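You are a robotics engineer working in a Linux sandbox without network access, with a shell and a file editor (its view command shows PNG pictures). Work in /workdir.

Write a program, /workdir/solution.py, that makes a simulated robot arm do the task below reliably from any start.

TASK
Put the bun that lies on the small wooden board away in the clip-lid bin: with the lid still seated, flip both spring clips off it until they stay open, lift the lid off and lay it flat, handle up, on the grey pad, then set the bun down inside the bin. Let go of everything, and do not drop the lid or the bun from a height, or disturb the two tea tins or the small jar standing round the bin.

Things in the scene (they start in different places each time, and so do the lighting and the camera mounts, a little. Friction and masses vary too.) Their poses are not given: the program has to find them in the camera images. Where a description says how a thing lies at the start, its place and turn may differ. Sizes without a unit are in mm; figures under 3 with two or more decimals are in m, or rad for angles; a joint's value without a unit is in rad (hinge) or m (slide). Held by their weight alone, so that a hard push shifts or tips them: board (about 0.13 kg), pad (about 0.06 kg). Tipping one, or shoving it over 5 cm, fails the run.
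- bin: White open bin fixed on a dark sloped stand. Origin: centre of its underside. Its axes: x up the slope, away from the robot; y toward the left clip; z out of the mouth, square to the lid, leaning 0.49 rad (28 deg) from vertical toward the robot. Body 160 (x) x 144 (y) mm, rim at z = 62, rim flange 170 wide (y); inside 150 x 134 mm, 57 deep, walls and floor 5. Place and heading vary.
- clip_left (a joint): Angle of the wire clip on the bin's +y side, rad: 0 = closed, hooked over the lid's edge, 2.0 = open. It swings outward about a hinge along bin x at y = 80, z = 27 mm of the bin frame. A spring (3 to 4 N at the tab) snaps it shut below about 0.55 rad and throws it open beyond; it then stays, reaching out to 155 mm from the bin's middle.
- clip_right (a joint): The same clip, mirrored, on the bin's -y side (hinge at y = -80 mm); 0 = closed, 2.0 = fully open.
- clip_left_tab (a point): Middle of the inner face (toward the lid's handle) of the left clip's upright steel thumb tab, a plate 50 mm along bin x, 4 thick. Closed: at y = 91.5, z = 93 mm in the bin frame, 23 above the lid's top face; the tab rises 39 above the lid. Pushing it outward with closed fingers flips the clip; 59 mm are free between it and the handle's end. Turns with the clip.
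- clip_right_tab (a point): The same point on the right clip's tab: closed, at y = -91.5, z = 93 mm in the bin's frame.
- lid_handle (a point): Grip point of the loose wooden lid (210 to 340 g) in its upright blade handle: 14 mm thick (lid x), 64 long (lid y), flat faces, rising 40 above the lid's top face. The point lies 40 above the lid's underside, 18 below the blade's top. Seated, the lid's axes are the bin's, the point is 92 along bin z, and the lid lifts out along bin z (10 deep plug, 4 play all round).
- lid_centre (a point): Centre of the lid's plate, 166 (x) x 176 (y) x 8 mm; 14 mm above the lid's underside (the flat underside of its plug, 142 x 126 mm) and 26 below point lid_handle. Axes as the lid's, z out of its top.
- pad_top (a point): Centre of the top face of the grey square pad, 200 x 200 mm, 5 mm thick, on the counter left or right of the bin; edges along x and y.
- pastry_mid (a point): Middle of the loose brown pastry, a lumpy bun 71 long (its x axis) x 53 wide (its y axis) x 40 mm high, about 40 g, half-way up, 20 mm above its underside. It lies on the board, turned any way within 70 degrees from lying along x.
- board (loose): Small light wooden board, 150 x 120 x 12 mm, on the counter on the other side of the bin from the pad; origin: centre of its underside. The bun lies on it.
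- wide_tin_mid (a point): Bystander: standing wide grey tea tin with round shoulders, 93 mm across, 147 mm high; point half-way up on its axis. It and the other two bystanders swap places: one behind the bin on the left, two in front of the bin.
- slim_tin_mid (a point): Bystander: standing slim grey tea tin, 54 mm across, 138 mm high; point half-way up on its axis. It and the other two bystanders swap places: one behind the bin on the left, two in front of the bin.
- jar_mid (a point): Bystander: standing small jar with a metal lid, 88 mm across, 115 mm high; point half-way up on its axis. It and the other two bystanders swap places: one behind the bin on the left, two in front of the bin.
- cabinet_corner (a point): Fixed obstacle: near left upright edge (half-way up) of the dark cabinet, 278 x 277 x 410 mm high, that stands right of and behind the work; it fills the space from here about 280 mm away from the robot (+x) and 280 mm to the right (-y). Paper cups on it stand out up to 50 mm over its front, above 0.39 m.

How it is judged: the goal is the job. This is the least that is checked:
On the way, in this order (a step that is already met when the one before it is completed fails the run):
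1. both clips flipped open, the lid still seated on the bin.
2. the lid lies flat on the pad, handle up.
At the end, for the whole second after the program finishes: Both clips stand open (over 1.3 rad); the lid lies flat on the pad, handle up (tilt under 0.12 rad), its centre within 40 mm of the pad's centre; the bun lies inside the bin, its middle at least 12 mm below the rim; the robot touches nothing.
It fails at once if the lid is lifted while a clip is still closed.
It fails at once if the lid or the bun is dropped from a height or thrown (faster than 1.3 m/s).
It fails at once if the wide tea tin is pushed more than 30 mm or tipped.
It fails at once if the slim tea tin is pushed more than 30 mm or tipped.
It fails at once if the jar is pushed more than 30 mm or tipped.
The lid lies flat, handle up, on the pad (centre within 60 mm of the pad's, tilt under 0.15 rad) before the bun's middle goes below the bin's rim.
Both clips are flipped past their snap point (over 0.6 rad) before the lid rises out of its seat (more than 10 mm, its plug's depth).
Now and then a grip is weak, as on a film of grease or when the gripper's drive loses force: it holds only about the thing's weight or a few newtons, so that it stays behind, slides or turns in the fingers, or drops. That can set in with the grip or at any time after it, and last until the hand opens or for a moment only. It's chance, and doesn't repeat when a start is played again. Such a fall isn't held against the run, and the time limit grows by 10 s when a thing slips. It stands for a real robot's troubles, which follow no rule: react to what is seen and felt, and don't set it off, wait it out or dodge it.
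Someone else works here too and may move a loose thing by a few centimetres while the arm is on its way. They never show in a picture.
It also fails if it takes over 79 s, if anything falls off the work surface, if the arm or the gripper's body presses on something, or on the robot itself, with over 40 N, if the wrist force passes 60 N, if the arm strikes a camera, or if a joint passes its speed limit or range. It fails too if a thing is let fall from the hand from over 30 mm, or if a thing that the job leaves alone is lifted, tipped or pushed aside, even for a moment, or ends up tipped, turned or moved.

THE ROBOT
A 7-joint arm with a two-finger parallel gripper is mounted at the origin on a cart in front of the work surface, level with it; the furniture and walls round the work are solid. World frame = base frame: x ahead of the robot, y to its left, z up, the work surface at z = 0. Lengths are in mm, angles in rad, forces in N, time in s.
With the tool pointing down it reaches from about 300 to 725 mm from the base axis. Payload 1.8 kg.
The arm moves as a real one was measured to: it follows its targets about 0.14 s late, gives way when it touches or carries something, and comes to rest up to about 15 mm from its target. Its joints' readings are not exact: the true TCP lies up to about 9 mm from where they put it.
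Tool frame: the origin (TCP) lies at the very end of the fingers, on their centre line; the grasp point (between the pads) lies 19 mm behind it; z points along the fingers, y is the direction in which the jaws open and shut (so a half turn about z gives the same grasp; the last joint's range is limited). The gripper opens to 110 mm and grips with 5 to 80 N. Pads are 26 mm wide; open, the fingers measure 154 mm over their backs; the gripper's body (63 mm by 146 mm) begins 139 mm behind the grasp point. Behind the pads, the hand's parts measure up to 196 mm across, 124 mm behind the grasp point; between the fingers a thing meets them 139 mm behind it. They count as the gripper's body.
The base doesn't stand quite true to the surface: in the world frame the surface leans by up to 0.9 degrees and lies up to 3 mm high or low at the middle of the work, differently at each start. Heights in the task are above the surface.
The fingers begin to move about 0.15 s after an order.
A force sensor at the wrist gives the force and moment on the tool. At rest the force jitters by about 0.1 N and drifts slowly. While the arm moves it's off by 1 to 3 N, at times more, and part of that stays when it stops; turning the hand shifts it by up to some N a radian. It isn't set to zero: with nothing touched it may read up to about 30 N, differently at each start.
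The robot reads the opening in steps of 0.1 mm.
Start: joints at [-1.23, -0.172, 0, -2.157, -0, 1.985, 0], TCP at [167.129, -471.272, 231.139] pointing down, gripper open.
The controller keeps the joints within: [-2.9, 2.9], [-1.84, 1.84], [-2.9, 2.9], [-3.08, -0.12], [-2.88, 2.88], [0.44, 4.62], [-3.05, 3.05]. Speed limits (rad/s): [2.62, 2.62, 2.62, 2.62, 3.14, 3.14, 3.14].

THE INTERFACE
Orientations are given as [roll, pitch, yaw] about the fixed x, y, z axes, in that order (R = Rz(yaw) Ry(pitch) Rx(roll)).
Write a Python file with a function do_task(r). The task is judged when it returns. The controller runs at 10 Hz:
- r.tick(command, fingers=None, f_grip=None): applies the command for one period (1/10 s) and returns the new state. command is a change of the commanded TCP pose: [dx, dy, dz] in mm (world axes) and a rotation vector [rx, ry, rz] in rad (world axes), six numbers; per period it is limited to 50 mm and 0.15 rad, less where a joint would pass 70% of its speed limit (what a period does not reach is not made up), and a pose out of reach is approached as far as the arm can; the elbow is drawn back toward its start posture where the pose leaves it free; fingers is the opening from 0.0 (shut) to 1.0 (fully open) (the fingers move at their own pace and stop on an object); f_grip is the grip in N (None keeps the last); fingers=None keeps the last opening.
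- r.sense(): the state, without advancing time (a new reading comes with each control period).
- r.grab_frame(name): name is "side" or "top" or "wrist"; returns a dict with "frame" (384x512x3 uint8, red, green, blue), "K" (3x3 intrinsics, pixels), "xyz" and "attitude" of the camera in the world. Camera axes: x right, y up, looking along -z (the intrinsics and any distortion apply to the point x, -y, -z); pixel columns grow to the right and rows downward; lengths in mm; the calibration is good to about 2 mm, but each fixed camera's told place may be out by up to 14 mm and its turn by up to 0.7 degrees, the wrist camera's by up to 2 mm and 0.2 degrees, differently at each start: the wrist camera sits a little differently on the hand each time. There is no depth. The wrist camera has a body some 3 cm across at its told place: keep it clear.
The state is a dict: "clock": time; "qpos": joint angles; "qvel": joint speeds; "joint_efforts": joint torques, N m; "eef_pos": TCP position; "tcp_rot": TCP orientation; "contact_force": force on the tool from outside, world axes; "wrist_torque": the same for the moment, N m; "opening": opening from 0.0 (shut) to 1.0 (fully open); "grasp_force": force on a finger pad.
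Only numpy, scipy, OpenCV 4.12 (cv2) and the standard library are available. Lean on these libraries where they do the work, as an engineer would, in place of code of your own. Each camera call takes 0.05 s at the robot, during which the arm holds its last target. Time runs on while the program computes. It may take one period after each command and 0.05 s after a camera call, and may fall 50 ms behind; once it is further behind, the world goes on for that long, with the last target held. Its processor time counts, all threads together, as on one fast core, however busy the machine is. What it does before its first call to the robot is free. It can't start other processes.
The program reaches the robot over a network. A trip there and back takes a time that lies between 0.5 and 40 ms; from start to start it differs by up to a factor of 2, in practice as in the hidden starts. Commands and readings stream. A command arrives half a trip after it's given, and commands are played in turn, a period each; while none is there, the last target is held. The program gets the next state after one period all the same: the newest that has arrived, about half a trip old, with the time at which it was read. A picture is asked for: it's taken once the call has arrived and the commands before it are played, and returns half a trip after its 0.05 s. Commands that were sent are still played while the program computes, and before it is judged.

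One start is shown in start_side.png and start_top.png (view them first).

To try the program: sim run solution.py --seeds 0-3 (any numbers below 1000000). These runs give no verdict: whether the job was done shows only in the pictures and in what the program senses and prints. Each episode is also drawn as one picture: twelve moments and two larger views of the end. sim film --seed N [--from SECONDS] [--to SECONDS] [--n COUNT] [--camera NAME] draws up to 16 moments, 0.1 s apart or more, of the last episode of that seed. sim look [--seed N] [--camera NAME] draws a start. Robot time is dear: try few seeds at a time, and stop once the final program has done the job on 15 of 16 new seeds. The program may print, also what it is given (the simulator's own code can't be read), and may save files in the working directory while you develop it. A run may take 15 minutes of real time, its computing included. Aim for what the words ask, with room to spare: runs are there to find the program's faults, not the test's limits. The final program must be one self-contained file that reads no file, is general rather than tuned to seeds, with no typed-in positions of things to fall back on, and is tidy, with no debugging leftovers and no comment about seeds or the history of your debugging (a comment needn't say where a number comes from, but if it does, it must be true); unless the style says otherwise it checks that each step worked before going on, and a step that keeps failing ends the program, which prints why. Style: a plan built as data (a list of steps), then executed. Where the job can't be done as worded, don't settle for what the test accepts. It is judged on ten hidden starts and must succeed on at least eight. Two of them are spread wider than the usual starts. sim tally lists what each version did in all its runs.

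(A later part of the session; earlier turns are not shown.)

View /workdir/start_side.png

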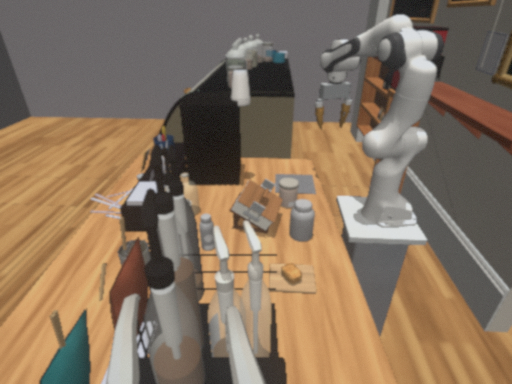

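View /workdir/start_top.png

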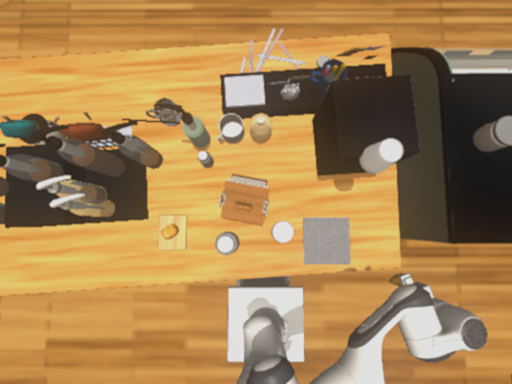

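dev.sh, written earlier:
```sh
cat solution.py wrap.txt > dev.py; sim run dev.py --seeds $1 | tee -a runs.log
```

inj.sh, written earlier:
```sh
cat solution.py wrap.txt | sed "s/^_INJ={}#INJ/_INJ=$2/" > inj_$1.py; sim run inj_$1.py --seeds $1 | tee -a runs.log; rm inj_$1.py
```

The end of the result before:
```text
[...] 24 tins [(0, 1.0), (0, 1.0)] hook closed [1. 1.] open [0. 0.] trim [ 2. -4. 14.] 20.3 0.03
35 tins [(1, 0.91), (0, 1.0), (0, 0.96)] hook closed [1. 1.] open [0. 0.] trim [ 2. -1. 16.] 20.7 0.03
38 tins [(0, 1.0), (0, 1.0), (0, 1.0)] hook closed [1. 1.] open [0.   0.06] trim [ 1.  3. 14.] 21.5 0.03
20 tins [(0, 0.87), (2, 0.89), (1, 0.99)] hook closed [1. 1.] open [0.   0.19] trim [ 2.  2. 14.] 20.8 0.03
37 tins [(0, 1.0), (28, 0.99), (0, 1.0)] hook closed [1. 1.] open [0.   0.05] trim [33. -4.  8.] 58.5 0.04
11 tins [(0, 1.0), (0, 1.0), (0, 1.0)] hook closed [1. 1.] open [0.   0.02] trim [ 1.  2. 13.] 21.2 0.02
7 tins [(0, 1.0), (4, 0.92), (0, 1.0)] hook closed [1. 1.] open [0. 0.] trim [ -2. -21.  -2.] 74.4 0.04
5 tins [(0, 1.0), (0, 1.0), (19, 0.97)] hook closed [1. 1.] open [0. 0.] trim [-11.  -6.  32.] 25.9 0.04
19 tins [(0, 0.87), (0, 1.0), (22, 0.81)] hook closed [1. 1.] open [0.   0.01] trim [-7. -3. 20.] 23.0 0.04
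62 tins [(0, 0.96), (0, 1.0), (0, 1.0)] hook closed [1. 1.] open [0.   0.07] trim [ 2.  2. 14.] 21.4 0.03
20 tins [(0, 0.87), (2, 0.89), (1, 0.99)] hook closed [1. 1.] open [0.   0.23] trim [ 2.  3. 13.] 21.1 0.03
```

```bash
cd /workdir && wc -l solution.py && sed -n 1,520p solution.py
```

```bash
cd /workdir && sed -n 520,1100p solution.py
```

```bash
cd /workdir && cat dev.sh inj.sh wrap.txt; sim tally
```

```text
1102 solution.py
"""Put the bun away in the clip-lid bin.

The overhead camera gives rough places, the wrist camera exact ones (known outlines are fitted
to shadow-free colour channels), and the wrist force sensor tells when a thing has touched down.
The job is the list PLAN at the end of this file. Units: mm, rad, N, s.
"""
from collections import Counter, deque
from functools import partial
from itertools import product
from typing import Callable, NamedTuple, Optional

import cv2
import numpy as np
from scipy.ndimage import uniform_filter1d
from scipy.optimize import differential_evolution
from scipy.spatial import cKDTree
from scipy.spatial.transform import Rotation as Rot

cv2.setNumThreads(1)

# Sizes of the things.
BIN_SLOPE = 0.49
BIN_FLOOR, BIN_RIM = 5, 62         # heights in the bin's frame
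SEATED_LID = 66
STAND_HEIGHT = 56                  # of the bin's origin; only centres the camera search
LID_HALF = np.array([83, 88, 4])
LID_UNDERSIDE = 14                 # below the lid's centre
HANDLE_THICKNESS = 14
TAB_LENGTH = 50
PAD_HALF, PAD_TOP = 100, 5
BOARD_TOP = 12
BUN_HALF = np.array([35.5, 26.5, 20])
TIN_SHOULDER, TIN_TOP = 130, 150
CUPS_HEIGHT, CUPS_OVERHANG = 390, 50

# The arm and the hand, and how they are used.
JAW_SPAN = 110
REACH = 740
WRIST_TURN = 2.6                   # largest angle wanted of the last joint
ELBOW_FOLD = 228                   # least distance wanted from shoulder to wrist
TRAVEL_HEIGHT = 210                # of the TCP: a carried lid clears the tins and the bin
BUN_TRAVEL_HEIGHT = 190
LID_GRIP_HEIGHT = 12               # TCP above the lid's centre
BUN_GRIP_DEPTH = 12                # TCP below the bun's middle
BUN_PLACE = -22                    # where the bun is set down, along the bin's x
HALF_TURNS = (np.pi / 2, -np.pi / 2)   # of the hand about the lid's z: jaws across the handle
LEANS_BACK = (0, 0.08, 0.16, 0.24)     # ways of getting the hand clear of the cabinet
LID_OPENING = 42
LID_FORCE = 60
LIGHT_FORCE = 12                   # a thing held so lightly slides before it is pressed down hard
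# Flipping a clip, as (y, z, lean toward the bin's middle) in the bin's frame: over the gap between
# handle and tab, down in it, and outward past the snap point. Leaning keeps the hand over the bin.
CLIP_SWEEP = [(57, 134, 0.12), (63, 85, 0.12), (95, 81, 0.27), (128, 73, 0.4)]
GUIDED_ANGLE = 1.65                # to which a clip is led if a tin stands in its swing
TRIES = 4


class StepFailed(Exception):
    """A step did not have its effect."""


def require(condition, why):
    if not condition:
        raise StepFailed(why)


# ---------------------------------------------------------------- geometry

class Frame(NamedTuple):
    origin: np.ndarray
    rot: Rot

    def at(self, local):
        return self.origin + np.asarray(local, float) @ self.rot.as_matrix().T

    def local(self, point):
        return (point - self.origin) @ self.rot.as_matrix()

    def shifted(self, local):
        return Frame(self.at(local), self.rot)

    def __matmul__(self, other):
        return Frame(self.at(other.origin), self.rot * other.rot)

    def inverse(self):
        return Frame(self.local(np.zeros(3)), self.rot.inv())

    @property
    def tilt(self):
        return np.arccos(np.clip(self.rot.as_matrix()[2, 2], -1, 1))

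    @property
    def heading(self):
        x_axis = self.rot.as_matrix()[:, 0]
        return np.arctan2(x_axis[1], x_axis[0])


def level(point, heading=0.0):
    return Frame(np.asarray(point, float), Rot.from_euler("z", heading))


def leant_back(frame, angle):
    """The frame with its z tipped toward the robot."""
    return Frame(frame.origin, Rot.from_euler("y", -angle) * frame.rot)


def pointing_down(yaw):
    return Rot.from_euler("xyz", [np.pi, 0, yaw])


# A hand pose is [x, y, z, lean about x, lean about y, yaw]. Its yaw does not wrap, so
# interpolating between two poses never turns the last joint the wrong way round.

def pose_rotation(pose):
    return Rot.from_rotvec([pose[3], pose[4], 0]) * pointing_down(pose[5])


def hand_pose(hand):
    fingers = hand.rot.apply([0, 0, 1])
    axis = np.cross([0, 0, -1], fingers)
    sine = np.linalg.norm(axis)
    lean = axis / max(sine, 1e-9) * np.arctan2(sine, -fingers[2])
    yaw = Frame(hand.origin, Rot.from_rotvec(-lean) * hand.rot).heading
    bearing = np.arctan2(hand.origin[1], hand.origin[0])
    yaw = bearing + (yaw - bearing + np.pi) % (2 * np.pi) - np.pi
    return np.r_[hand.origin, lean[:2], yaw]


def facing(thing, point, turn, lean=(0, 0, 0)):
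    """The hand pose at a point of a thing's frame, pointing along its -z, turned and leant."""
    return hand_pose(Frame(thing.at(point), thing.rot * Rot.from_rotvec(lean) * pointing_down(turn)))


def last_joint(pose):
    """Roughly the last joint's angle: the yaw against the arm's plane, plus a sideways lean's share."""
    bearing = np.arctan2(pose[1], pose[0])
    return bearing - pose[5] - 3 * (pose[3] * np.cos(bearing) + pose[4] * np.sin(bearing))


def unfolded(pose):
    """The pose, stood more upright if its lean would fold the elbow to its stop."""
    pose = pose.copy()
    while np.hypot(pose[3], pose[4]) > 0.02:
        fingers = pose_rotation(pose).apply([0, 0, 1])
        wrist = pose[:3] - 348 * fingers - [0, 0, 333]          # on the hand's axis, from the shoulder
        along = wrist @ fingers
        if np.hypot(along, np.linalg.norm(wrist - along * fingers) - 88) > ELBOW_FOLD:
            break
        pose[3:5] *= 0.98
    return pose


def hand_spheres(opening):
    """Rows of (x, y, z, radius) in the tool frame that cover the hand, with room to spare."""
    fingers = [[x, side * (opening / 2 + 2 + 0.27 * back), -back, 14]
               for x in (-11, 11) for side in (1, -1) for back in (0, 25, 50, 80, 110, 143)]
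    body = [[x, y, z, 25] for x in (-22, 22) for y in (-63, 63) for z in (-185, -225)]
    camera_and_wrist = [[70, -23, -222, 45], [0, 0, -270, 70], [0, 0, -345, 80]]
    return np.array(fingers + body + camera_and_wrist)


def raised(pose, height):
    return np.r_[pose[:2], max(pose[2], height), pose[3:]]


def patch(xs, ys, z):
    x, y = np.meshgrid(xs, ys, indexing="ij")
    return np.dstack([x, y, np.full(x.shape, float(z))])


# ---------------------------------------------------------------- pictures

def ramp(value, zero, one):
    return np.clip((value - zero) / (one - zero), 0, 1).astype(np.float32)


class Picture:
    """A camera frame as colour ratios, which shadows hardly change."""

    def __init__(self, shot, shift=0.0):
        self.K = shot["K"]
        self.eye = np.asarray(shot["xyz"], float) + shift
        self.axes = Rot.from_euler("xyz", shot["attitude"]).as_matrix() @ np.diag([1, -1, -1])
        rgb = cv2.GaussianBlur(shot["frame"].astype(np.float32), (0, 0), 0.8)
        red, green, blue = cv2.split(cv2.log(rgb + 1))
        self.light = green
        self.yellow = green - blue
        self.red = red - green - 0.6 * self.yellow + 0.04 * (green - 4.6)   # blind to wood grain
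        wooden = (self.yellow > 0.4) & (self.yellow < 0.8) & (green > np.log(50))
        self.counter_yellow = float(np.median(self.yellow[wooden]))
        self.counter_red = float(np.median(self.red[wooden]))
        self.grey = ramp(self.yellow / self.counter_yellow, 0.7, 0.3)
        self.pale = self.grey * ramp(green, np.log(25), np.log(45))         # grey, but not black
        self.visible = np.ones_like(green)

    def project(self, points):
        image = (points - self.eye) @ (self.axes @ self.K.T)
        return image[..., :2] / image[..., 2:]

    def sample(self, channel, points):
        """A channel's values at a two-dimensional array of world points; 0 outside the picture."""
        return cv2.remap(channel, self.project(points).astype(np.float32), None, cv2.INTER_LINEAR)

    def hide_hand(self, hand, opening):
        finger = [(-2, 3), (7, 3), (-2, -140), (48, -140)]
        mount = [(-2, -112), (48, -112), (-2, -160), (48, -160)]
        parts = [[[x, side * (opening / 2 + y), z] for x in (-half, half) for y, z in profile]
                 for side in (1, -1) for profile, half in ((finger, 16), (mount, 24))]
        parts.append([[x, y, -158] for x in (-33, 33) for y in (-100, 100)])
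        for corners in parts:
            hull = cv2.convexHull(self.project(hand.at(corners)).astype(np.int32))
            cv2.fillConvexPoly(self.visible, hull, 0)

    def lid_like(self, lid_red):
        contrast = max(lid_red - self.counter_red, 0.04)
        return (ramp(cv2.GaussianBlur(self.red, (0, 0), 0.8), lid_red - contrast, lid_red)
                * ramp(self.yellow / self.counter_yellow, 0.35, 0.7))

    def on_plane(self, points, height):
        """Where the lines of sight through points reach a height."""
        rays = points - self.eye
        return self.eye + rays * (height - self.eye[2]) / rays[..., 2:]


# Overhead camera: stencils slid over a map of the counter.

CELL = 4.0


def counter_map(height):
    return patch(np.arange(220, 790, CELL), np.arange(-560, 620, CELL), height)


def stencil_axes(reach):
    steps = np.arange(-round(reach / CELL), round(reach / CELL) + 1) * CELL
    return np.meshgrid(steps, steps, indexing="ij")


def mean_over(image, stencil):
    kernel = (stencil / stencil.sum()).astype(np.float32)
    return cv2.filter2D(image, -1, kernel, borderType=cv2.BORDER_REPLICATE)


def peak(score, points, near=None, within=np.inf):
    if near is not None:
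        score = np.where(np.linalg.norm((points - near)[..., :2], axis=2) < within, score, -np.inf)
    index = np.unravel_index(np.argmax(score), score.shape)
    return float(score[index]), points[index].copy()


def spot_closed_bin(picture):
    """Score and frame of the seated lid: wood between two grey clips and the white back wall."""
    points = counter_map(STAND_HEIGHT + SEATED_LID * np.cos(BIN_SLOPE))
    grey, pale = picture.sample(picture.grey, points), picture.sample(picture.pale, points)
    u, v = stencil_axes(132)
    found = []
    for heading in np.arange(-0.7, 0.71, 0.07):
        x = u * np.cos(heading) + v * np.sin(heading)
        y = v * np.cos(heading) - u * np.sin(heading)
        marks = [mean_over(pale, (abs(x + 6) < 22) & (abs(y - side) < 8)) for side in (88, -88)]
        marks.append(mean_over(pale, (abs(x - 83) < 7) & (abs(y) < 70)))
        plate = mean_over(grey, (abs(x) < 64) & (abs(y) < 68))
        score, centre = peak(np.min(marks, axis=0) + np.mean(marks, axis=0) - 4 * plate, points)
        found.append((score, Frame(centre, Rot.from_euler("xyz", [0, -BIN_SLOPE, heading]))))
    return max(found, key=lambda candidate: candidate[0])


def spot_pad(picture, near=None):
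    """Score and centre of the grey square."""
    points = counter_map(PAD_TOP)
    grey, pale = picture.sample(picture.grey, points), picture.sample(picture.pale, points)
    distance = np.max(np.abs(stencil_axes(PAD_HALF + 12)), axis=0)
    score = (mean_over((grey + pale) / 2, distance < PAD_HALF)
             - 0.5 * mean_over(pale, distance > PAD_HALF))
    return peak(score, points, near, 90)


def spot_bun(picture, ruled_out):
    """Score and place of the bun-sized spot that is yellower than its surroundings on all sides."""
    points = counter_map(BOARD_TOP + BUN_HALF[2])
    yellow = picture.sample(picture.yellow, points) / picture.counter_yellow
    x, y = stencil_axes(56)
    distance = np.hypot(x, y)
    ring = (distance > 40) & (distance < 54)
    around = [mean_over(np.maximum(yellow, 0.8), ring & (side > 15)) for side in (x, -x, y, -y)]
    score = mean_over(yellow, distance < 20) - np.max(around, axis=0)
    for point, radius in ruled_out:
        score[np.linalg.norm(points - picture.on_plane(point, points[0, 0, 2]), axis=2) < radius] = 0
    return peak(score, points)


def spot_cabinet(picture):
    """Score and place of the cabinet's near left corner: dark behind and to the right of it."""
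    points = counter_map(0)
    lit = np.median(picture.sample(picture.light, points))
    dark = picture.sample(ramp(picture.light, lit - 0.6, lit - 1.1)
                          * ramp(picture.yellow / picture.counter_yellow, 0.95, 0.7), points)
    x, y = stencil_axes(100)
    inside = (x >= 0) & (y <= 0)
    score = mean_over(dark, inside) - mean_over(dark, ~inside & (x > -24) & (y < 24))
    return peak(score * ((points[..., 0] > 480) & (points[..., 1] < 0) & (points[..., 1] > -480)), points)


def spot_obstacles(picture, pad):
    """The (x, y) that tall grey things cover: the tins, the jar and the bin."""
    points = counter_map(TIN_SHOULDER)
    tall = cv2.morphologyEx((picture.sample(picture.pale, points) > 0.6).astype(np.uint8),
                            cv2.MORPH_OPEN, np.ones((5, 5), np.uint8))
    points = points[tall > 0]
    off_pad = np.abs(picture.on_plane(points, pad[2]) - pad)[:, :2].max(axis=1) > PAD_HALF + 6
    return cKDTree(points[off_pad, :2])


# Wrist camera: outlines fitted in space.

def fit_frame(score, guess, spread, population=60):
    """The best frame within a spread (shift, rotation vector) of a guess, and its score.

    score(place) rates many frames at once; place(points) puts model points into each of them.
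    """
    axes = guess.rot.as_matrix()

    def cost(offsets):
        turned = axes @ Rot.from_rotvec(offsets[3:].T).as_matrix()
        origins = guess.at(offsets[:3].T)[:, None]
        return -score(lambda points: origins + points @ turned.transpose(0, 2, 1))

    spread = np.asarray(spread, float)
    rng = np.random.default_rng(0)
    best = differential_evolution(
        cost, list(zip(-spread, spread)), strategy="randtobest1bin", recombination=0.9,
        mutation=(0.4, 0.9), init=rng.uniform(-spread, spread, (population, 6)), maxiter=90,
        tol=0.002, polish=False, vectorized=True, updating="deferred", rng=rng)
    return guess @ Frame(best.x[:3], Rot.from_rotvec(best.x[3:])), -best.fun


def edge_steps(picture, layers, place, outline, normals, gaps):
    """Inside minus outside across an outline, as [frame, gap, point, layer].

    The last of the layers is the picture's visibility; hidden points count as no step.
    """
    offsets = np.multiply.outer(np.outer([-1, 1], gaps), normals)
    values = picture.sample(layers, place((outline + offsets).reshape(-1, 3)))
    inside, outside = values.reshape(len(values), 2, len(gaps), len(outline), -1).swapaxes(0, 1)
    return (inside - outside)[..., :-1] * (inside[..., -1:] * outside[..., -1:] > 0.99)


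def hook_points(side):
    """The bar with which a closed clip lies on the lid, in the bin's frame."""
    return patch(np.linspace(-19, 19, 7), [side * 79.5], SEATED_LID + 6).reshape(-1, 3)


def tab_points(side, angle, along=(-20, -10, 0, 10, 20), up=(54, 66, 78)):
    """Points of a clip's thumb tab at a hinge angle, in the bin's frame; up is from the hinge."""
    along, up, _ = patch(along, up, 0).reshape(-1, 3).T
    out = 13.5
    return np.c_[along, side * (80 + out * np.cos(angle) + up * np.sin(angle)),
                 27 + up * np.cos(angle) - out * np.sin(angle)]


def fit_lid(picture, lid_red, guess, spread, clipped=False, population=60):
    """The lid's frame from its outline, helped by the clips' hooks while they lie on it."""
    layers = cv2.merge([picture.lid_like(lid_red), picture.light, picture.visible])
    eye = guess.local(picture.eye)
    outline, normals = [], []
    for normal in np.array([[1, 0, 0], [-1, 0, 0], [0, 1, 0], [0, -1, 0]]):
        side_in_view = eye @ normal > LID_HALF @ abs(normal)
        for along in np.linspace(-0.92, 0.92, 14):
            point = normal + along * np.cross(normal, [0, 0, 1])
            outline.append(LID_HALF * (point + [0, 0, -0.8 if side_in_view else 0.8]))
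            normals.append(normal)
    outline, normals = np.array(outline), np.array(normals)
    hooks = np.vstack([hook_points(1), hook_points(-1)]) - [0, 0, SEATED_LID]

    def score(place):
        steps = edge_steps(picture, layers, place, outline, normals, [1.2, 3, 8, 20])
        total = steps[..., 0].mean(axis=(1, 2))
        total += 0.25 * np.minimum(np.abs(steps[:, 0, :, 1]) / 0.25, 1).mean(axis=1)
        if clipped:
            total += 0.15 * picture.sample(picture.grey, place(hooks)).mean(axis=1)
        return total
    return fit_frame(score, guess, spread, population)


def search_lid(picture, lid_red, last_seen, seated):
    """The frame of a lid that has fallen from last_seen: flat, leaning or back on the bin."""
    points = counter_map(60)
    lid_like = picture.sample(picture.lid_like(lid_red) * picture.visible, points)
    blob = mean_over(lid_like, np.hypot(*stencil_axes(76)) < 76)
    _, centre = peak(blob, points, last_seen.origin, 230)
    starts = [(level(picture.on_plane(centre, LID_UNDERSIDE), last_seen.heading), 18, 0.12),
              (level(picture.on_plane(centre, 70), last_seen.heading), 50, 0.9),
              (Frame(picture.on_plane(centre, seated.origin[2]), seated.rot), 30, 0.35)]
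    fits = [fit_lid(picture, lid_red, guess, [45, 45, rise, lean, lean, 0.8], population=100)
            for guess, rise, lean in starts]
    print("search", [(f.origin, round(f.tilt, 2), round(q, 3)) for f, q in fits])  # DEBUG
    return max(fits, key=lambda fit: fit[1])


def fit_bun(picture, guess, spread):
    """The bun's level frame from its outline, whose size gives the distance."""
    angles = np.linspace(0, 2 * np.pi, 36, endpoint=False)
    normals = np.c_[np.cos(angles), np.sin(angles), 0 * angles]
    outline = BUN_HALF * np.sign(normals) * np.abs(normals) ** 0.75
    yellow = np.clip(picture.yellow / picture.counter_yellow, 0.6, 1.35)
    layers = cv2.merge([yellow, picture.visible])
    squarely = Rot.align_vectors([picture.eye - guess.origin], [[0, 0, 1]])[0]

    def score(place):
        return edge_steps(picture, layers, place, outline, normals, [1.5, 3, 6, 14]).mean((1, 2, 3))
    found, quality = fit_frame(score, Frame(guess.origin, squarely * guess.rot), spread)
    return level(found.origin, Frame(found.origin, squarely.inv() * found.rot).heading), quality


def fit_pad(picture, lid, near):
    """Score and centre of the pad, from the part of it that the lid leaves in view."""
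    steps = np.arange(-190, 191, 2.0)
    points = patch(near[0] + steps, near[1] + steps, lid.origin[2] - LID_UNDERSIDE)
    evidence = (picture.pale - (1 - picture.grey)) * picture.visible
    corners = lid.at((LID_HALF + 2) * np.array([[1, 1, 1], [1, -1, 1], [-1, -1, 1], [-1, 1, 1]]))
    cv2.fillConvexPoly(evidence, picture.project(corners).astype(np.int32), 0)
    score = cv2.blur(picture.sample(evidence, points), (PAD_HALF + 1, PAD_HALF + 1))
    return peak(score, points, near, 80)


# ---------------------------------------------------------------- the arm

class Arm:
    """Smooth moves with the arm's standing error trimmed away, and moves that stop on contact."""

    LAG = 1.7                                          # periods by which the arm trails its target
    SCALE = np.array([1, 1, 1, 300, 300, 300])         # makes angles comparable with lengths
    TRIM_LIMIT = 40 / SCALE

    def __init__(self, robot):
        self.robot = robot
        self.state = robot.sense()
        self.goal = self.sent = hand_pose(self.hand)
        self.trail = deque([self.goal] * 4, maxlen=4)
        self.forces = deque([self.state["contact_force"]], maxlen=3)
        self.trim = self.nudge = np.zeros(6)          # integral and proportional corrections
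        self.fingers = self.grip = None
        self.held_width = None

    @property
    def hand(self):
        return Frame(self.state["eef_pos"], Rot.from_euler("xyz", self.state["tcp_rot"]))

    @property
    def opening(self):
        return self.state["opening"] * JAW_SPAN

    @property
    def holding(self):
        return self.held_width is not None

    def tracking_error(self):
        """The pose error, with less weight on what may be mere lag behind a moving target."""
        expected = self.trail[-2] + (self.trail[-2] - self.trail[-3]) * (1 - self.LAG)
        error = (expected - hand_pose(self.hand)) * self.SCALE
        recent = (self.trail[-1] - self.trail[0]) * self.SCALE
        motion = np.linalg.norm(recent)
        along = recent * (error @ recent) / (motion ** 2 + 1e-9)
        weighted = along / (1 + (motion / 10) ** 2) + (error - along) / (1 + (motion / 60) ** 2)
        return weighted / self.SCALE

    def step(self, goal, correct=True):
        goal = unfolded(goal)
        if correct:
            error = self.tracking_error()
            self.trim = np.clip(self.trim + 0.28 * error, -self.TRIM_LIMIT, self.TRIM_LIMIT)
            self.nudge = 0.45 * error
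        target = goal + self.trim + self.nudge
        turn = pose_rotation(target) * pose_rotation(self.sent).inv()
        self.state = self.robot.tick(np.r_[target[:3] - self.sent[:3], turn.as_rotvec()],
                                     self.fingers, self.grip)
        self.goal, self.sent = goal, target
        self.trail.append(goal)
        self.forces.append(self.state["contact_force"])
        if self.holding and self.opening < 0.4 * self.held_width:
            self.held_width = None
            raise StepFailed("it slipped out of the fingers")

    def wait(self, periods, correct=False):
        for _ in range(periods):
            self.step(self.goal, correct)

    def settle(self, tolerance=3.0):
        for _ in range(12):
            self.step(self.goal)
            if np.linalg.norm((self.goal - hand_pose(self.hand))[:3]) < tolerance:
                return

    def path(self, poses, speed, turn_speed=1.1):
        """One pose per period through the waypoints, with corners and ends rounded off."""
        corners = np.array([self.goal, *poses])
        legs = np.diff(corners, axis=0)
        durations = np.maximum(np.linalg.norm(legs[:, :3], axis=1) / speed,
                               np.linalg.norm(legs[:, 3:], axis=1) / turn_speed)
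        times = np.r_[0, np.cumsum(durations + 1e-6)]
        clock = np.arange(-1, np.ceil(times[-1] * 10) + 3) / 10
        straight = np.column_stack([np.interp(clock, times, column) for column in corners.T])
        return uniform_filter1d(straight, 5, axis=0, mode="nearest")

    def move(self, *poses, speed=350):
        for pose in self.path(poses, speed):
            self.step(pose)

    def feel(self, *poses, speed, limit):
        """Move until a force of limit opposes the motion; tell whether that happened."""
        rest = np.mean(self.forces, axis=0)
        backward = self.goal[:3] - poses[-1][:3]
        backward /= np.linalg.norm(backward)

        def resisted():
            return (self.forces[-1] - rest) @ backward > limit
        for pose in [*self.path(poses, speed), poses[-1], poses[-1]]:
            self.step(pose)
            if resisted():
                self.wait(1)
```

```text
                self.wait(1)
                if resisted():
                    ahead = (self.hand.origin - self.goal[:3]) @ backward
                    self.step(self.goal + np.r_[max(ahead, 0) * backward, 0, 0, 0], correct=False)
                    self.wait(1)
                    return True
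        return False

    def set_fingers(self, width, force=None):
        self.fingers, self.grip = float(np.clip(width / JAW_SPAN, 0, 1)), force

    def close(self, force):
        """Close the fingers until they stand still; return the width between them."""
        self.set_fingers(0, force)
        self.wait(3)
        for _ in range(15):
            before = self.opening
            self.wait(1)
            if abs(self.opening - before) < 0.3:
                break
        return self.opening

    def release(self, width):
        self.held_width = None
        self.set_fingers(width)
        self.wait(4)

    def back_off(self, distance, speed=200):
        """Withdraw along the fingers."""
        self.move(self.goal - np.r_[pose_rotation(self.goal).apply([0, 0, distance]), 0, 0, 0],
                  speed=speed)

    def look(self):
        self.wait(2)
        shot = self.robot.grab_frame("wrist")
        self.state = self.robot.sense()
        picture = Picture(shot)
        picture.hide_hand(self.hand, self.opening)
        return picture


# ---------------------------------------------------------------- the steps

class Job:
    """What is known of the scene, and the moves and looks that several steps share."""

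    def __init__(self, robot):
        self.arm = Arm(robot)
        self.overhead_shift = np.zeros(3)     # brings the overhead camera into the arm's frame
        self.bin = self.lid = self.bun = None
        self.pad = self.cabinet = None
        self.obstacles = cKDTree(np.empty((0, 2)))
        self.lid_red = None
        self.turn = None                      # of the hand about the lid's z
        self.lid_in_hand = self.lid_target = None
        self.lid_state = "seen"               # or "touched", "carried", "on pad"
        self.bun_state = "seen"               # or "carried", "in bin"
        self.bun_fell = False
        self.bun_grip = self.bun_in_hand = None
        self.first_picture = None
        self.open_clips, self.hemmed_clips = set(), set()
        self.not_bun = []                     # places and radii that turned out not to be the bun
        self.blocked_grips = []

    def crowding(self, poses, opening):
        """Cost of hand poses: overlap with the tins or the cabinet, or a wound-up wrist."""
        spheres = hand_spheres(opening)
        cost = 0
        for pose in poses:
            x, y, z = Frame(pose[:3], pose_rotation(pose)).at(spheres[:, :3]).T
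            radius = spheres[:, 3]
            to_tin = np.hypot(self.obstacles.query(np.c_[x, y], distance_upper_bound=100)[0],
                              np.maximum(z - TIN_TOP, 0))
            ahead, beside = self.cabinet[0] - x, y - self.cabinet[1]
            to_cabinet = np.where((ahead > 0) & (beside > 0), np.hypot(ahead, beside),
                                  np.maximum(ahead, beside))
            to_cups = np.maximum.reduce([ahead - CUPS_OVERHANG, beside + 70, CUPS_HEIGHT - z])
            gap = np.minimum.reduce([to_tin, to_cabinet, to_cups])
            cost += np.sum(np.maximum(radius - gap, 0) ** 2)
            cost += (150 * max(abs(last_joint(pose)) - WRIST_TURN, 0)) ** 2
        return cost

    def route(self, start, end, height):
        """Waypoints from pose to pose over the top of things, clear of the cabinet and its cups."""
        def drawn_back(pose):
            in_front = pose[1] < self.cabinet[1] and np.abs(end - start)[3:].max() > 0.3
            return np.r_[min(pose[0], self.cabinet[0] - 175), pose[1:]] if in_front else pose
        over_start, over_end = raised(start, height), raised(end, height)
        first, last = drawn_back(over_start), drawn_back(over_end)
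        corner, outward = self.cabinet[:2], np.array([-1, 1]) / np.sqrt(2)
        before, after = (first[:2] - corner).sum(), (last[:2] - corner).sum()
        detour = []
        if before * after < 0:
            passing = first + (last - first) * before / (before - after)
            if (passing[:2] - corner) @ outward < 185:
                detour = [np.r_[corner + 185 * outward, passing[2:]]]
        return [over_start, first, *detour, last, over_end, end]

    def travel(self, pose, height=TRAVEL_HEIGHT, speed=350):
        self.arm.move(*self.route(self.arm.goal, pose, height), speed=speed)

    def overhead(self):
        return Picture(self.arm.robot.grab_frame("top"), self.overhead_shift)

    def view_from_above(self, point, height, yaw):
        """Take a picture straight down at a point, or as near to it as the cabinet allows."""
        spot = level([point[0], point[1], height], yaw)
        poses = [facing(spot, [-45, 0, 0], 0) - [back, 0, 0, 0, 0, 0] for back in range(0, 160, 20)]
        self.arm.set_fingers(JAW_SPAN)
        self.travel(min(poses, key=lambda pose: self.crowding([pose], JAW_SPAN)))
        return self.arm.look()

    def view_lid(self, height):
        """Take a picture that shows the whole lid above the fingers, aslant if room is short."""
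        poses = [facing(leant_back(self.lid, lean), [0, -28 * np.sign(self.turn), height], self.turn)
                 for lean in LEANS_BACK]
        self.arm.set_fingers(JAW_SPAN)
        self.arm.move(min(poses, key=lambda pose: self.crowding([pose], JAW_SPAN)))
        return self.arm.look()

    def measure_lid_in_hand(self):
        """Update how the lid sits in the fingers; return how far it has slid along them."""
        picture = self.arm.look()
        hand = self.arm.hand
        lid, quality = fit_lid(picture, self.lid_red, hand @ self.lid_in_hand,
                               [5, 25, 32, 0.5, 0.02, 0.04], population=80)
        if quality > 0.3:
            self.lid_in_hand = hand.inverse() @ lid
        print("in hand", self.lid_in_hand.origin, self.lid_in_hand.rot.as_euler("xyz"), round(quality, 2))  # DEBUG
        return self.lid_in_hand.origin[2] - LID_GRIP_HEIGHT

    def measure_bun_in_hand(self):
        """Update where the bun's middle is in the hand's frame."""
        picture = self.arm.look()
        hand = self.arm.hand
        expected = level(hand.at([0, 0, -BUN_GRIP_DEPTH]), hand.heading - self.bun_grip.turn)
        bun, quality = fit_bun(picture, expected, [25, 25, 25, bun_roll(self), 0.01, 0.3])
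        print("bun in hand", hand.local(bun.origin), round(quality, 2))  # DEBUG
        self.bun_in_hand = hand.local(bun.origin if quality > 0.1 else expected.origin)

    def sees_bun_in_bin(self):
        picture = self.view_from_above(self.bin.origin - [20, 0, 0], TRAVEL_HEIGHT, self.bin.heading)
        floor = patch(np.arange(-72, 73, 2), np.arange(-64, 65, 2), BIN_FLOOR + BUN_HALF[2])
        brown = floor[picture.sample((1 - picture.grey) * picture.visible, self.bin.at(floor)) > 0.7]
        print("area", 4 * len(brown), brown.mean(axis=0) if len(brown) else "")  # DEBUG
        whole = 4 * len(brown) > 1400         # mm^2; the bun shows at least 1700 from any side
        return whole and np.all(np.abs(brown.mean(axis=0)[:2]) < [62, 54])


def clip_sweep(bin_frame, side, turn):
    return [facing(bin_frame, [0, side * y, z], turn, [side * lean, 0, 0]) for y, z, lean in CLIP_SWEEP]


def survey(job):
    picture = job.first_picture = job.overhead()
    quality, job.lid = spot_closed_bin(picture)
    require(quality > 0.8, "the closed bin is not in the overhead picture")
    quality, job.pad = spot_pad(picture)
    require(quality > 0.6, "the pad is not in the overhead picture")
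    quality, job.cabinet = spot_cabinet(picture)
    require(quality > 0.4, "the cabinet is not in the overhead picture")

    def cost(turn):
        bin_frame = job.lid.shifted([0, 0, -SEATED_LID])
        camera_toward_pad = turn * (job.pad[1] - job.lid.origin[1]) > 0
        poses = clip_sweep(bin_frame, 1, turn) + clip_sweep(bin_frame, -1, turn)
        return job.crowding(poses, 0) - 50 * camera_toward_pad
    job.turn = min(HALF_TURNS, key=cost)
    print("survey", job.lid.origin, round(job.lid.heading, 2), job.pad, job.cabinet, round(job.turn, 2), [round(cost(t)) for t in HALF_TURNS])  # DEBUG


def measure_bin(job):
    picture = job.view_lid(height=185)
    middle = np.linspace(-45, 45, 20)
    job.lid_red = float(np.median(picture.sample(picture.red, job.lid.at(patch(middle, middle, 4)))))
    lid, quality = fit_lid(picture, job.lid_red, job.lid, [45, 45, 30, 0.008, 0.008, 0.15],
                           clipped=True, population=100)
    print("bin", lid.origin, lid.rot.as_euler("xyz"), np.array([quality, job.lid_red, picture.counter_red]))  # DEBUG
    require(quality > 0.5, "the lid's outline is not clear")
    job.overhead_shift = lid.origin - job.lid.origin
    job.pad, job.cabinet = job.pad + job.overhead_shift, job.cabinet + job.overhead_shift
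    job.lid, job.bin = lid, lid.shifted([0, 0, -SEATED_LID])
    for side in (1, -1):
        swing = np.vstack([tab_points(side, angle, (0, 15, 30), (70, 87)) for angle in (1.6, 1.8, 2.0)])
        under = (job.bin.at(swing) - job.overhead_shift) * [1, 1, 0]
        print("hemmed", job.first_picture.sample(job.first_picture.pale, under[None]).max().round(2), end=" ")  # DEBUG
        if job.first_picture.sample(job.first_picture.pale, under[None]).max() > 0.5:
            job.hemmed_clips.add(side)


def open_clip(job, side):
    if side in job.hemmed_clips:
        guide_clip(job, side)
    else:
        flip_clip(job, side)


def guide_clip(job, side):
    """Pinch the tab by its edges and lead it round, so that the spring cannot throw it at a tin."""
    arm = job.arm

    def at(angle, above=0):
        point = tab_points(side, angle, [0], [72])[0] + [0, 0, above - 8]
        return facing(job.bin, point, job.turn, [side * (0.12 + 0.18 * angle), 0, 0])
    arm.set_fingers(TAB_LENGTH + 22)
    arm.move(at(0, above=42), speed=250)
    arm.settle()
    blocked = arm.feel(at(0), speed=70, limit=8)
    if not blocked:
        arm.settle()
        blocked = abs(arm.close(LIGHT_FORCE) - TAB_LENGTH) > 6
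    if not blocked:
        blocked = arm.feel(*map(at, np.linspace(0.1, GUIDED_ANGLE, 12)), speed=55, limit=18)
    print("guided", blocked, arm.opening, job.bin.local(arm.hand.origin))  # DEBUG
    arm.release(TAB_LENGTH + 3)
    arm.back_off(140 - job.bin.local(arm.goal[:3])[2], speed=150)
    require(not blocked, "the tab could not be led round")


def flip_clip(job, side):
    """Lower the shut fingers between handle and tab, then sweep outward past the snap point."""
    arm = job.arm
    above, beside_tab, *outward = clip_sweep(job.bin, side, job.turn)
    arm.set_fingers(0, LIGHT_FORCE)
    arm.move(above, speed=250)
    arm.settle(4)
    blocked = arm.feel(beside_tab, speed=70, limit=8)
    if not blocked:
        arm.settle(4)
        blocked = arm.feel(*outward, speed=60, limit=18)
    arm.back_off(68)
    require(not blocked, "the fingers ran into something")


def check_clips(job):
    picture = job.view_lid(height=185)

    def greyness(points):
        points = job.bin.at(points)[None]
        shown = picture.sample(picture.visible, points)
        return (shown * picture.sample(picture.grey, points)).sum() / max(shown.sum(), 1)
    for side in (1, -1):
        hook = max(greyness(hook_points(side) + [0, y, 0]) for y in range(-6, 7))
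        tab = max(greyness(tab_points(side, angle)) for angle in (1.5, 1.75, 2.0))
        print("clip", side, np.array([hook, tab]))  # DEBUG
        if hook < 0.35 and tab > 0.5:
            job.open_clips.add(side)
    require(len(job.open_clips) == 2, "a clip does not stand open")
    lid, quality = fit_lid(picture, job.lid_red, job.lid, [8, 8, 6, 0.008, 0.008, 0.06])
    print("lid", lid.origin, round(quality, 2))  # DEBUG
    require(quality > 0.45, "the lid is not seated")
    job.lid = lid


def find_lid(job):
    """Measure the lid where a grip or a fall has left it, and see whether that is on the pad."""
    arm = job.arm
    if job.lid_state == "carried":
        fell_from = arm.hand @ job.lid_in_hand
        picture = job.view_from_above(fell_from.origin, 320, arm.goal[5])
        lid, quality = search_lid(picture, job.lid_red, fell_from, job.bin.shifted([0, 0, SEATED_LID]))
        require(quality > 0.35, "it is not to be seen where it fell")
        job.lid, job.lid_state = lid, "touched"

        def cost(turn):
            pose = facing(lid, [0, 0, LID_GRIP_HEIGHT], turn)
            return job.crowding([pose], LID_OPENING) + 20 * abs(pose[5] - arm.goal[5])
        job.turn = min(HALF_TURNS, key=cost)
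    require(np.hypot(*job.lid.origin[:2]) < REACH, "it lies out of reach")
    require(job.lid.tilt < 1.0, "it stands too steeply to be gripped")
    picture = job.view_lid(height=210)
    lid, quality = fit_lid(picture, job.lid_red, job.lid, [45, 45, 25, 0.3, 0.3, 0.3], population=100)
    print("lid", lid.origin, np.array([lid.tilt, lid.heading, quality]))  # DEBUG
    if quality < 0.45:
        job.lid_state = "carried"
        raise StepFailed("its outline is not clear")
    job.lid, job.lid_state = lid, "seen"
    if np.linalg.norm(lid.origin - job.pad) < 90:
        quality, pad = fit_pad(picture, lid, job.pad)
        print("pad", pad, job.pad, round(quality, 2))  # DEBUG
        if quality > 0.06:
            job.pad = pad
        if np.linalg.norm((lid.origin - job.pad)[:2]) < 28 and lid.tilt < 0.11:
            job.lid_state = "on pad"


def grip_lid(job):
    arm = job.arm
    arm.set_fingers(LID_OPENING)
    arm.move(facing(job.lid, [0, 0, 62], job.turn), speed=250)
    arm.settle(4)
    job.lid_state = "touched"
    blocked = arm.feel(facing(job.lid, [0, 0, LID_GRIP_HEIGHT], job.turn), speed=70, limit=8)
    if not blocked:
        arm.settle(2.5)
    height = job.lid.local(arm.hand.origin)[2]
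    job.lid_in_hand = arm.hand.inverse() @ job.lid
    width = arm.close(LID_FORCE) if height < LID_GRIP_HEIGHT + 10 else 0
    print("lid width", np.array([width, height, arm.state["grasp_force"]]))  # DEBUG
    if abs(width - HANDLE_THICKNESS) > 6:
        arm.release(LID_OPENING)
        arm.back_off(60)
        raise StepFailed("the fingers missed the handle")
    arm.held_width = width


def lift_lid(job):
    """Draw the lid out along its own axis and see that it has come with the hand."""
    arm = job.arm
    gripped_at = arm.goal
    arm.back_off(24, speed=50)
    slide = job.measure_lid_in_hand()
    if slide > 6 or arm.state["grasp_force"] < LID_FORCE / 2:
        if slide < 20:
            arm.set_fingers(0, LIGHT_FORCE)
            arm.feel(gripped_at + (arm.goal - gripped_at) * max(slide, 0) / 24, speed=40, limit=6)
        arm.release(LID_OPENING)
        arm.back_off(60)
        raise StepFailed("the grip is weak")
    job.lid_state = "carried"


def carry_lid(job):
    arm = job.arm
    if np.linalg.norm((arm.hand.origin - job.pad)[:2]) > 200:      # else the arm hides the pad
        picture = job.overhead()
        quality, pad = spot_pad(picture, near=job.pad)
        print("pad", pad, round(quality, 2))  # DEBUG
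        if quality > 0.7:
            job.pad = pad
        job.obstacles = spot_obstacles(picture, job.pad)
    rim = np.array([[x, y] for x in np.linspace(-88, 88, 9) for y in (-88, 88)])
    rim = np.vstack([rim, rim[:, ::-1]])

    def spot_cost(spot):
        tight = max(20 - job.obstacles.query(spot[:2] + rim)[0].min(), 0)
        beyond = max(spot[0] - (job.cabinet[0] - CUPS_OVERHANG - 80), 0)
        return tight + beyond + 0.1 * np.linalg.norm(spot - job.pad)
    spot = min((job.pad + [x, y, 0] for x in (0, 8, -8, -15) for y in (0, 8, -8)), key=spot_cost)

    def pose_cost(pose):
        return (job.crowding([pose], HANDLE_THICKNESS) + 300 * abs(pose[5] - arm.goal[5])
                + 200 * abs(pose[4]))
    over_pad = min((facing(leant_back(level([*spot[:2], TRAVEL_HEIGHT]), lean), [0, 0, 0], yaw)
                    for yaw in np.arange(4) * np.pi / 2 for lean in LEANS_BACK), key=pose_cost)
    print("over pad", over_pad)  # DEBUG
    job.lid_target = level(spot + [0, 0, LID_UNDERSIDE], over_pad[5] - job.turn)
    clear = raised(arm.goal, TRAVEL_HEIGHT)
    clear[:2] += pose_rotation(arm.goal).apply([0, 0, 40])[:2]     # away from the tins in front
    levelled = np.r_[clear[:3], 0.3 * clear[3:5] + 0.7 * over_pad[3:5], clear[5]]
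    arm.move((arm.goal + clear) / 2, *job.route(levelled, over_pad, TRAVEL_HEIGHT), speed=250)


def lay_lid(job):
    arm = job.arm
    job.measure_lid_in_hand()

    def at(height):
        return hand_pose(job.lid_target.shifted([0, 0, height]) @ job.lid_in_hand.inverse())
    blocked = arm.feel(np.r_[at(0)[:2], arm.goal[2] - 25, arm.goal[3:]], at(24), speed=180, limit=9)
    require(not blocked, "something is in the way")
    require(arm.feel(at(-30), speed=30, limit=5), "it did not touch down")
    job.lid, job.lid_state = arm.hand @ job.lid_in_hand, "touched"
    print("landed", job.lid.origin, job.lid_target.origin)  # DEBUG
    arm.release(LID_OPENING)
    arm.back_off(50)


def check_lid(job):
    find_lid(job)
    require(job.lid_state == "on pad", "it does not lie flat in the middle of the pad")


def find_bun(job):
    """Spot the bun from overhead, with the arm out of the way over the lid, then look closer."""
    arm = job.arm
    job.bun_fell = job.bun_state == "carried"
    if job.bun_fell and np.linalg.norm((arm.hand.origin - job.bin.origin)[:2]) < 130:
        if job.sees_bun_in_bin():
            job.bun_state = "in bin"
            return
    if np.linalg.norm((arm.goal[:3] - job.lid.origin)[:2]) > 150:
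        job.travel(raised(facing(level(job.lid.origin), [-60, 0, 0], 0), TRAVEL_HEIGHT), speed=450)
        arm.wait(1)
    picture = job.overhead()
    job.obstacles = spot_obstacles(picture, job.pad)
    quality, point = spot_bun(picture, [*job.not_bun, (arm.hand.at([0, 0, -60]), 150)])
    print("bun top", round(quality, 2), point)  # DEBUG
    over_bin = np.abs(job.bin.local(picture.on_plane(point, job.bin.origin[2] + 20))[:2]).max() < 80
    if job.bun_fell and (over_bin or quality < 0.08) and job.sees_bun_in_bin():
        job.bun_state = "in bin"
        return
    require(quality > 0.08, "it is not in the overhead picture")
    require(np.hypot(*point[:2]) < REACH, "it lies out of reach")
    picture = job.view_from_above(point, BUN_TRAVEL_HEIGHT + 20, 0)
    job.bun, quality = fit_bun(picture, level(point), [60, 60, 28, bun_roll(job), 0.01, np.pi / 2])
    print("bun", job.bun.origin, np.array([job.bun.heading, quality]))  # DEBUG
    if quality < 0.12:
        job.not_bun.append((point, 40))
        raise StepFailed("the spot seen from overhead is not the bun")
    job.blocked_grips = []


def bun_roll(job):
    """How far the bun may have rolled about its length: one that has fallen may lie on its side."""
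    return 0.8 if job.bun_fell else 0.01


class BunGrip(NamedTuple):
    turn: float
    lean: tuple
    opening: float

    def pose(self, bun, distance):
        """The hand pose with the TCP a distance short of the bun's middle."""
        point = Rot.from_rotvec(self.lean).apply([0, 0, distance])
        return facing(bun, point, self.turn, self.lean)


def choose_bun_grip(job):
    """Straight down and across the bun's width, unless another grip gives the hand more room."""
    jaws = [(0, 84, 0), (0, 70, 20), (0.35, 78, 60), (-0.35, 78, 60), (np.pi / 2, 92, 150)]
    leans = [((0, 0, 0), 0), ((0, 0.3, 0), 40), ((0, -0.3, 0), 40), ((0.2, 0, 0), 80),
             ((-0.2, 0, 0), 80), ((0, 0.6, 0), 200), ((0, -0.6, 0), 200)]
    options = []
    for (turn, opening, awkward), (lean, slanted), flip in product(jaws, leans, (0, np.pi)):
        grip = BunGrip(turn + flip, tuple(Rot.from_euler("z", turn).apply(lean)), opening)
        poses = [grip.pose(job.bun, distance) for distance in (-BUN_GRIP_DEPTH, 45, 140)]
        tried = sum(abs(np.cos(poses[0][5] - yaw)) ** 8 for yaw in job.blocked_grips)
        cost = awkward + slanted + 30 * abs(poses[0][5] - job.arm.goal[5]) + 2000 * tried
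        options.append((cost, grip, poses))
    best_cost = np.inf
    for cost, grip, poses in sorted(options, key=lambda option: option[0]):
        if cost < best_cost:
            cost += job.crowding(poses, grip.opening)
        if cost < best_cost:
            best_cost, job.bun_grip = cost, grip
    print("grip", np.r_[job.bun_grip.turn, job.bun_grip.lean, job.bun_grip.opening, best_cost])  # DEBUG


def aim_at_bun(job):
    """Hover over the bun until a fresh picture shows it where it was expected."""
    arm = job.arm
    for _ in range(3):
        choose_bun_grip(job)
        arm.set_fingers(job.bun_grip.opening)
        hover = job.bun_grip.pose(job.bun, 45)
        if arm.goal[2] > hover[2] + 60 or np.abs(hover[3:] - arm.goal[3:]).max() > 0.25:
            arm.move(*job.route(arm.goal, job.bun_grip.pose(job.bun, 140), TIN_TOP + 20))
        if arm.feel(hover, speed=160, limit=9):
            job.blocked_grips.append(hover[5])
            arm.back_off(60)
            continue
        expected = job.bun
        job.bun, quality = fit_bun(arm.look(), expected, [55, 55, 15, bun_roll(job), 0.01, 0.6])
        print("bun", job.bun.origin, np.array([job.bun.heading, quality]))  # DEBUG
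        require(quality > 0.12, "it is no longer there")
        if np.linalg.norm((job.bun.origin - expected.origin)[:2]) < 8:
            return
    raise StepFailed("the hand cannot get over it")


def grip_bun(job):
    arm, grip = job.arm, job.bun_grip
    arm.feel(grip.pose(job.bun, 25), grip.pose(job.bun, -BUN_GRIP_DEPTH), speed=60, limit=5)
    deep_enough = arm.hand.origin[2] < job.bun.origin[2] + 3
    width = arm.close(LIGHT_FORCE) if deep_enough else 0
    print("bun width", np.array([width, arm.state["grasp_force"]]), arm.hand.origin)  # DEBUG
    if not 30 < width < 80:
        if not deep_enough:
            job.blocked_grips.append(arm.goal[5])
        arm.release(grip.opening)
        arm.back_off(50)
        raise StepFailed("the fingers missed it")
    arm.held_width = width


def lift_bun(job):
    arm = job.arm
    gripped_at = arm.goal
    arm.back_off(22, speed=80)
    job.measure_bun_in_hand()
    if job.bun_in_hand[2] > 4 or arm.state["grasp_force"] < LIGHT_FORCE / 2:
        arm.feel(gripped_at, speed=40, limit=4)
        arm.release(job.bun_grip.opening)
        arm.back_off(35)
        raise StepFailed("the grip is weak")


def carry_bun(job):
    job.bun_state = "carried"
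    job.travel(facing(job.bin, [BUN_PLACE, 0, 110], 0), BUN_TRAVEL_HEIGHT, speed=300)


def lay_bun(job):
    """Lower the bun onto the sloping floor near its low wall, so that it has no room to roll."""
    arm = job.arm
    job.measure_bun_in_hand()
    along, _, below = job.bun_in_hand

    def at(gap):
        return facing(job.bin, [BUN_PLACE - along, 0, BIN_FLOOR + BUN_HALF[2] + below + gap], 0)
    landed = arm.feel(at(75), at(14), speed=80, limit=6) or arm.feel(at(-14), speed=16, limit=3)
    height = job.bin.local(arm.hand.origin)[2]
    print("bun landed", landed, job.bin.local(arm.hand.origin))  # DEBUG
    require(height < BIN_RIM - 15, "it caught on the rim")
    arm.release(min(arm.opening + 28, 92))
    arm.back_off(90, speed=150)


def check_bun(job):
    require(job.sees_bun_in_bin(), "it does not lie in the bin")
    job.bun_state = "in bin"


# ---------------------------------------------------------------- the plan

class Step(NamedTuple):
    name: str
    action: Callable
    back_to: Optional[str] = None        # where to go on after a failure; by default this step
    unless: Callable = lambda job: False


def lid_laid(job):
    return job.lid_state == "on pad"


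def lid_laid_or_held(job):
    return lid_laid(job) or job.arm.holding


def bun_laid(job):
    return job.bun_state == "in bin"


def bun_laid_or_held(job):
    return bun_laid(job) or job.arm.holding


PLAN = [
    Step("survey the counter", survey),
    Step("measure the bin", measure_bin),
    Step("flip the left clip", partial(open_clip, side=1), unless=lambda job: 1 in job.open_clips),
    Step("flip the right clip", partial(open_clip, side=-1), unless=lambda job: -1 in job.open_clips),
    Step("check the clips", check_clips, "flip the left clip"),
    Step("find the lid", find_lid, unless=lambda job: job.lid_state == "seen" or job.arm.holding),
    Step("grip the lid", grip_lid, "find the lid", lid_laid_or_held),
    Step("lift the lid", lift_lid, "find the lid", lid_laid),
    Step("carry the lid", carry_lid, "find the lid", lid_laid),
    Step("lay the lid on the pad", lay_lid, "find the lid", lid_laid),
    Step("check the lid", check_lid, "find the lid", lid_laid),
    Step("find the bun", find_bun, unless=bun_laid_or_held),
    Step("aim at the bun", aim_at_bun, "find the bun", bun_laid_or_held),
    Step("grip the bun", grip_bun, "aim at the bun", bun_laid_or_held),
    Step("lift the bun", lift_bun, "aim at the bun", bun_laid),
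    Step("carry the bun", carry_bun, "find the bun", bun_laid),
    Step("lay the bun in the bin", lay_bun, "find the bun", bun_laid),
    Step("check the bun", check_bun, "find the bun", bun_laid),
]


def do_task(r):
    job = Job(r)
    names = [step.name for step in PLAN]
    failures = Counter()
    index = 0
    while index < len(PLAN):
        step = PLAN[index]
        index += 1
        if step.unless(job):
            continue
        print(f"[{job.arm.state['clock']:.1f} {step.name}]", end=" ")  # DEBUG
        try:
            step.action(job)
        except StepFailed as why:
            failures[step.name] += 1
            print(f"{job.arm.state['clock']:.1f} s: could not {step.name}: {why}")
            if failures[step.name] == TRIES:
                print(f"Giving up: '{step.name}' failed {TRIES} times.")
                return
```

```text
cat solution.py wrap.txt > dev.py; sim run dev.py --seeds $1 | tee -a runs.log
cat solution.py wrap.txt | sed "s/^_INJ={}#INJ/_INJ=$2/" > inj_$1.py; sim run inj_$1.py --seeds $1 | tee -a runs.log; rm inj_$1.py

import pickle as _pk, time as _tm
np.set_printoptions(precision=2,suppress=True,linewidth=200)
_real=do_task
class _Rec:
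    def __init__(s,r): s.r=r; s.log=[]; s.shots=[]
    def sense(s): return s.r.sense()
    def tick(s,c,f=None,g=None):
        import sys
        fr=sys._getframe(); names=[]
        while fr: names.append(fr.f_code.co_name); fr=fr.f_back
        for k,v in list(_INJ.items()):
            if k in names and _arm[0].holding:
                v[0]-=1
                if v[0]<0:
                    f=f if v[0]<-3 else (_arm[0].held_width+8)/110
                    if v[0]==-1: print('INJECT',k,s.log[-1][0]['eef_pos'])
        st=s.r.tick(c,f,g); s.log.append((st,np.array(c),f,g,_arm[0].goal.copy(),_arm[0].trim.copy())); return st
    def grab_frame(s,n):
        f=s.r.grab_frame(n); s.shots.append((n,f,s.r.sense())); return f
_arm=[]
_INJ={}#INJ
_init=Arm.__init__
def _i(self,r): _arm[:]=[self]; _init(self,r)
Arm.__init__=_i
def do_task(r):
    rec=_Rec(r); name='%d'%(_tm.time_ns()//1000%10**10); print('REC',name)
    try: _real(rec); rec.grab_frame('top')
    finally:
        F=np.array([np.linalg.norm(l[0]['contact_force']-rec.log[0][0]['contact_force']) for l in rec.log])
        print('Fmax',F.max().round(),'at',round(rec.log[F.argmax()][0]['clock'],1),end=' ')
        print('max|q7|',max(abs(l[0]['qpos'][6]) for l in rec.log))
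        _pk.dump((rec.log,rec.shots),open('/workdir/d/r%s.pkl'%name,'wb'))
versions 1-2: 2 runs
version 3, survey2.py: 4 runs, on seeds 8,23,25,37; peak wrist force 2 N, highest fall 0 mm, largest shift of a thing to be left alone 0 mm
version 4, dev.py: 1 runs, on seeds 0; peak wrist force 10 N, highest fall 1 mm, largest shift of a thing to be left alone 0 mm
version 5, dev.py: 4 runs, on seeds 1-4; peak wrist force 23 N, highest fall 1 mm, largest shift of a thing to be left alone 6 mm
version 6, inj_5.py: 1 runs, on seeds 5; peak wrist force 13 N, highest fall 142 mm, largest shift of a thing to be left alone 92 mm
version 7, inj_6.py: 1 runs, on seeds 6; peak wrist force 42 N, highest fall 131 mm, largest shift of a thing to be left alone 11 mm
version 8, dev.py: 4 runs, on seeds 1,16,24,42; peak wrist force 54 N, highest fall 1 mm, largest shift of a thing to be left alone 7 mm
version 9, dev.py: 4 runs, on seeds 16,24,35,38; peak wrist force 19 N, highest fall 1 mm, largest shift of a thing to be left alone 0 mm
version 10, inj_20.py: 1 runs, on seeds 20; peak wrist force 41 N, highest fall 136 mm, largest shift of a thing to be left alone 0 mm
version 11, inj_37.py: 1 runs, on seeds 37; peak wrist force 41 N, highest fall 66 mm, largest shift of a thing to be left alone 28 mm
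version 12, inj_11.py: 1 runs, on seeds 11; peak wrist force 7 N, highest fall 118 mm, largest shift of a thing to be left alone 0 mm
version 13, inj_7.py: 1 runs, on seeds 7; peak wrist force 11 N, highest fall 113 mm, largest shift of a thing to be left alone 14 mm
version 14, dev.py: 4 runs, on seeds 5,19-20,62; peak wrist force 22 N, highest fall 1 mm, largest shift of a thing to be left alone 27 mm
The program as it stands hasn't run.
```

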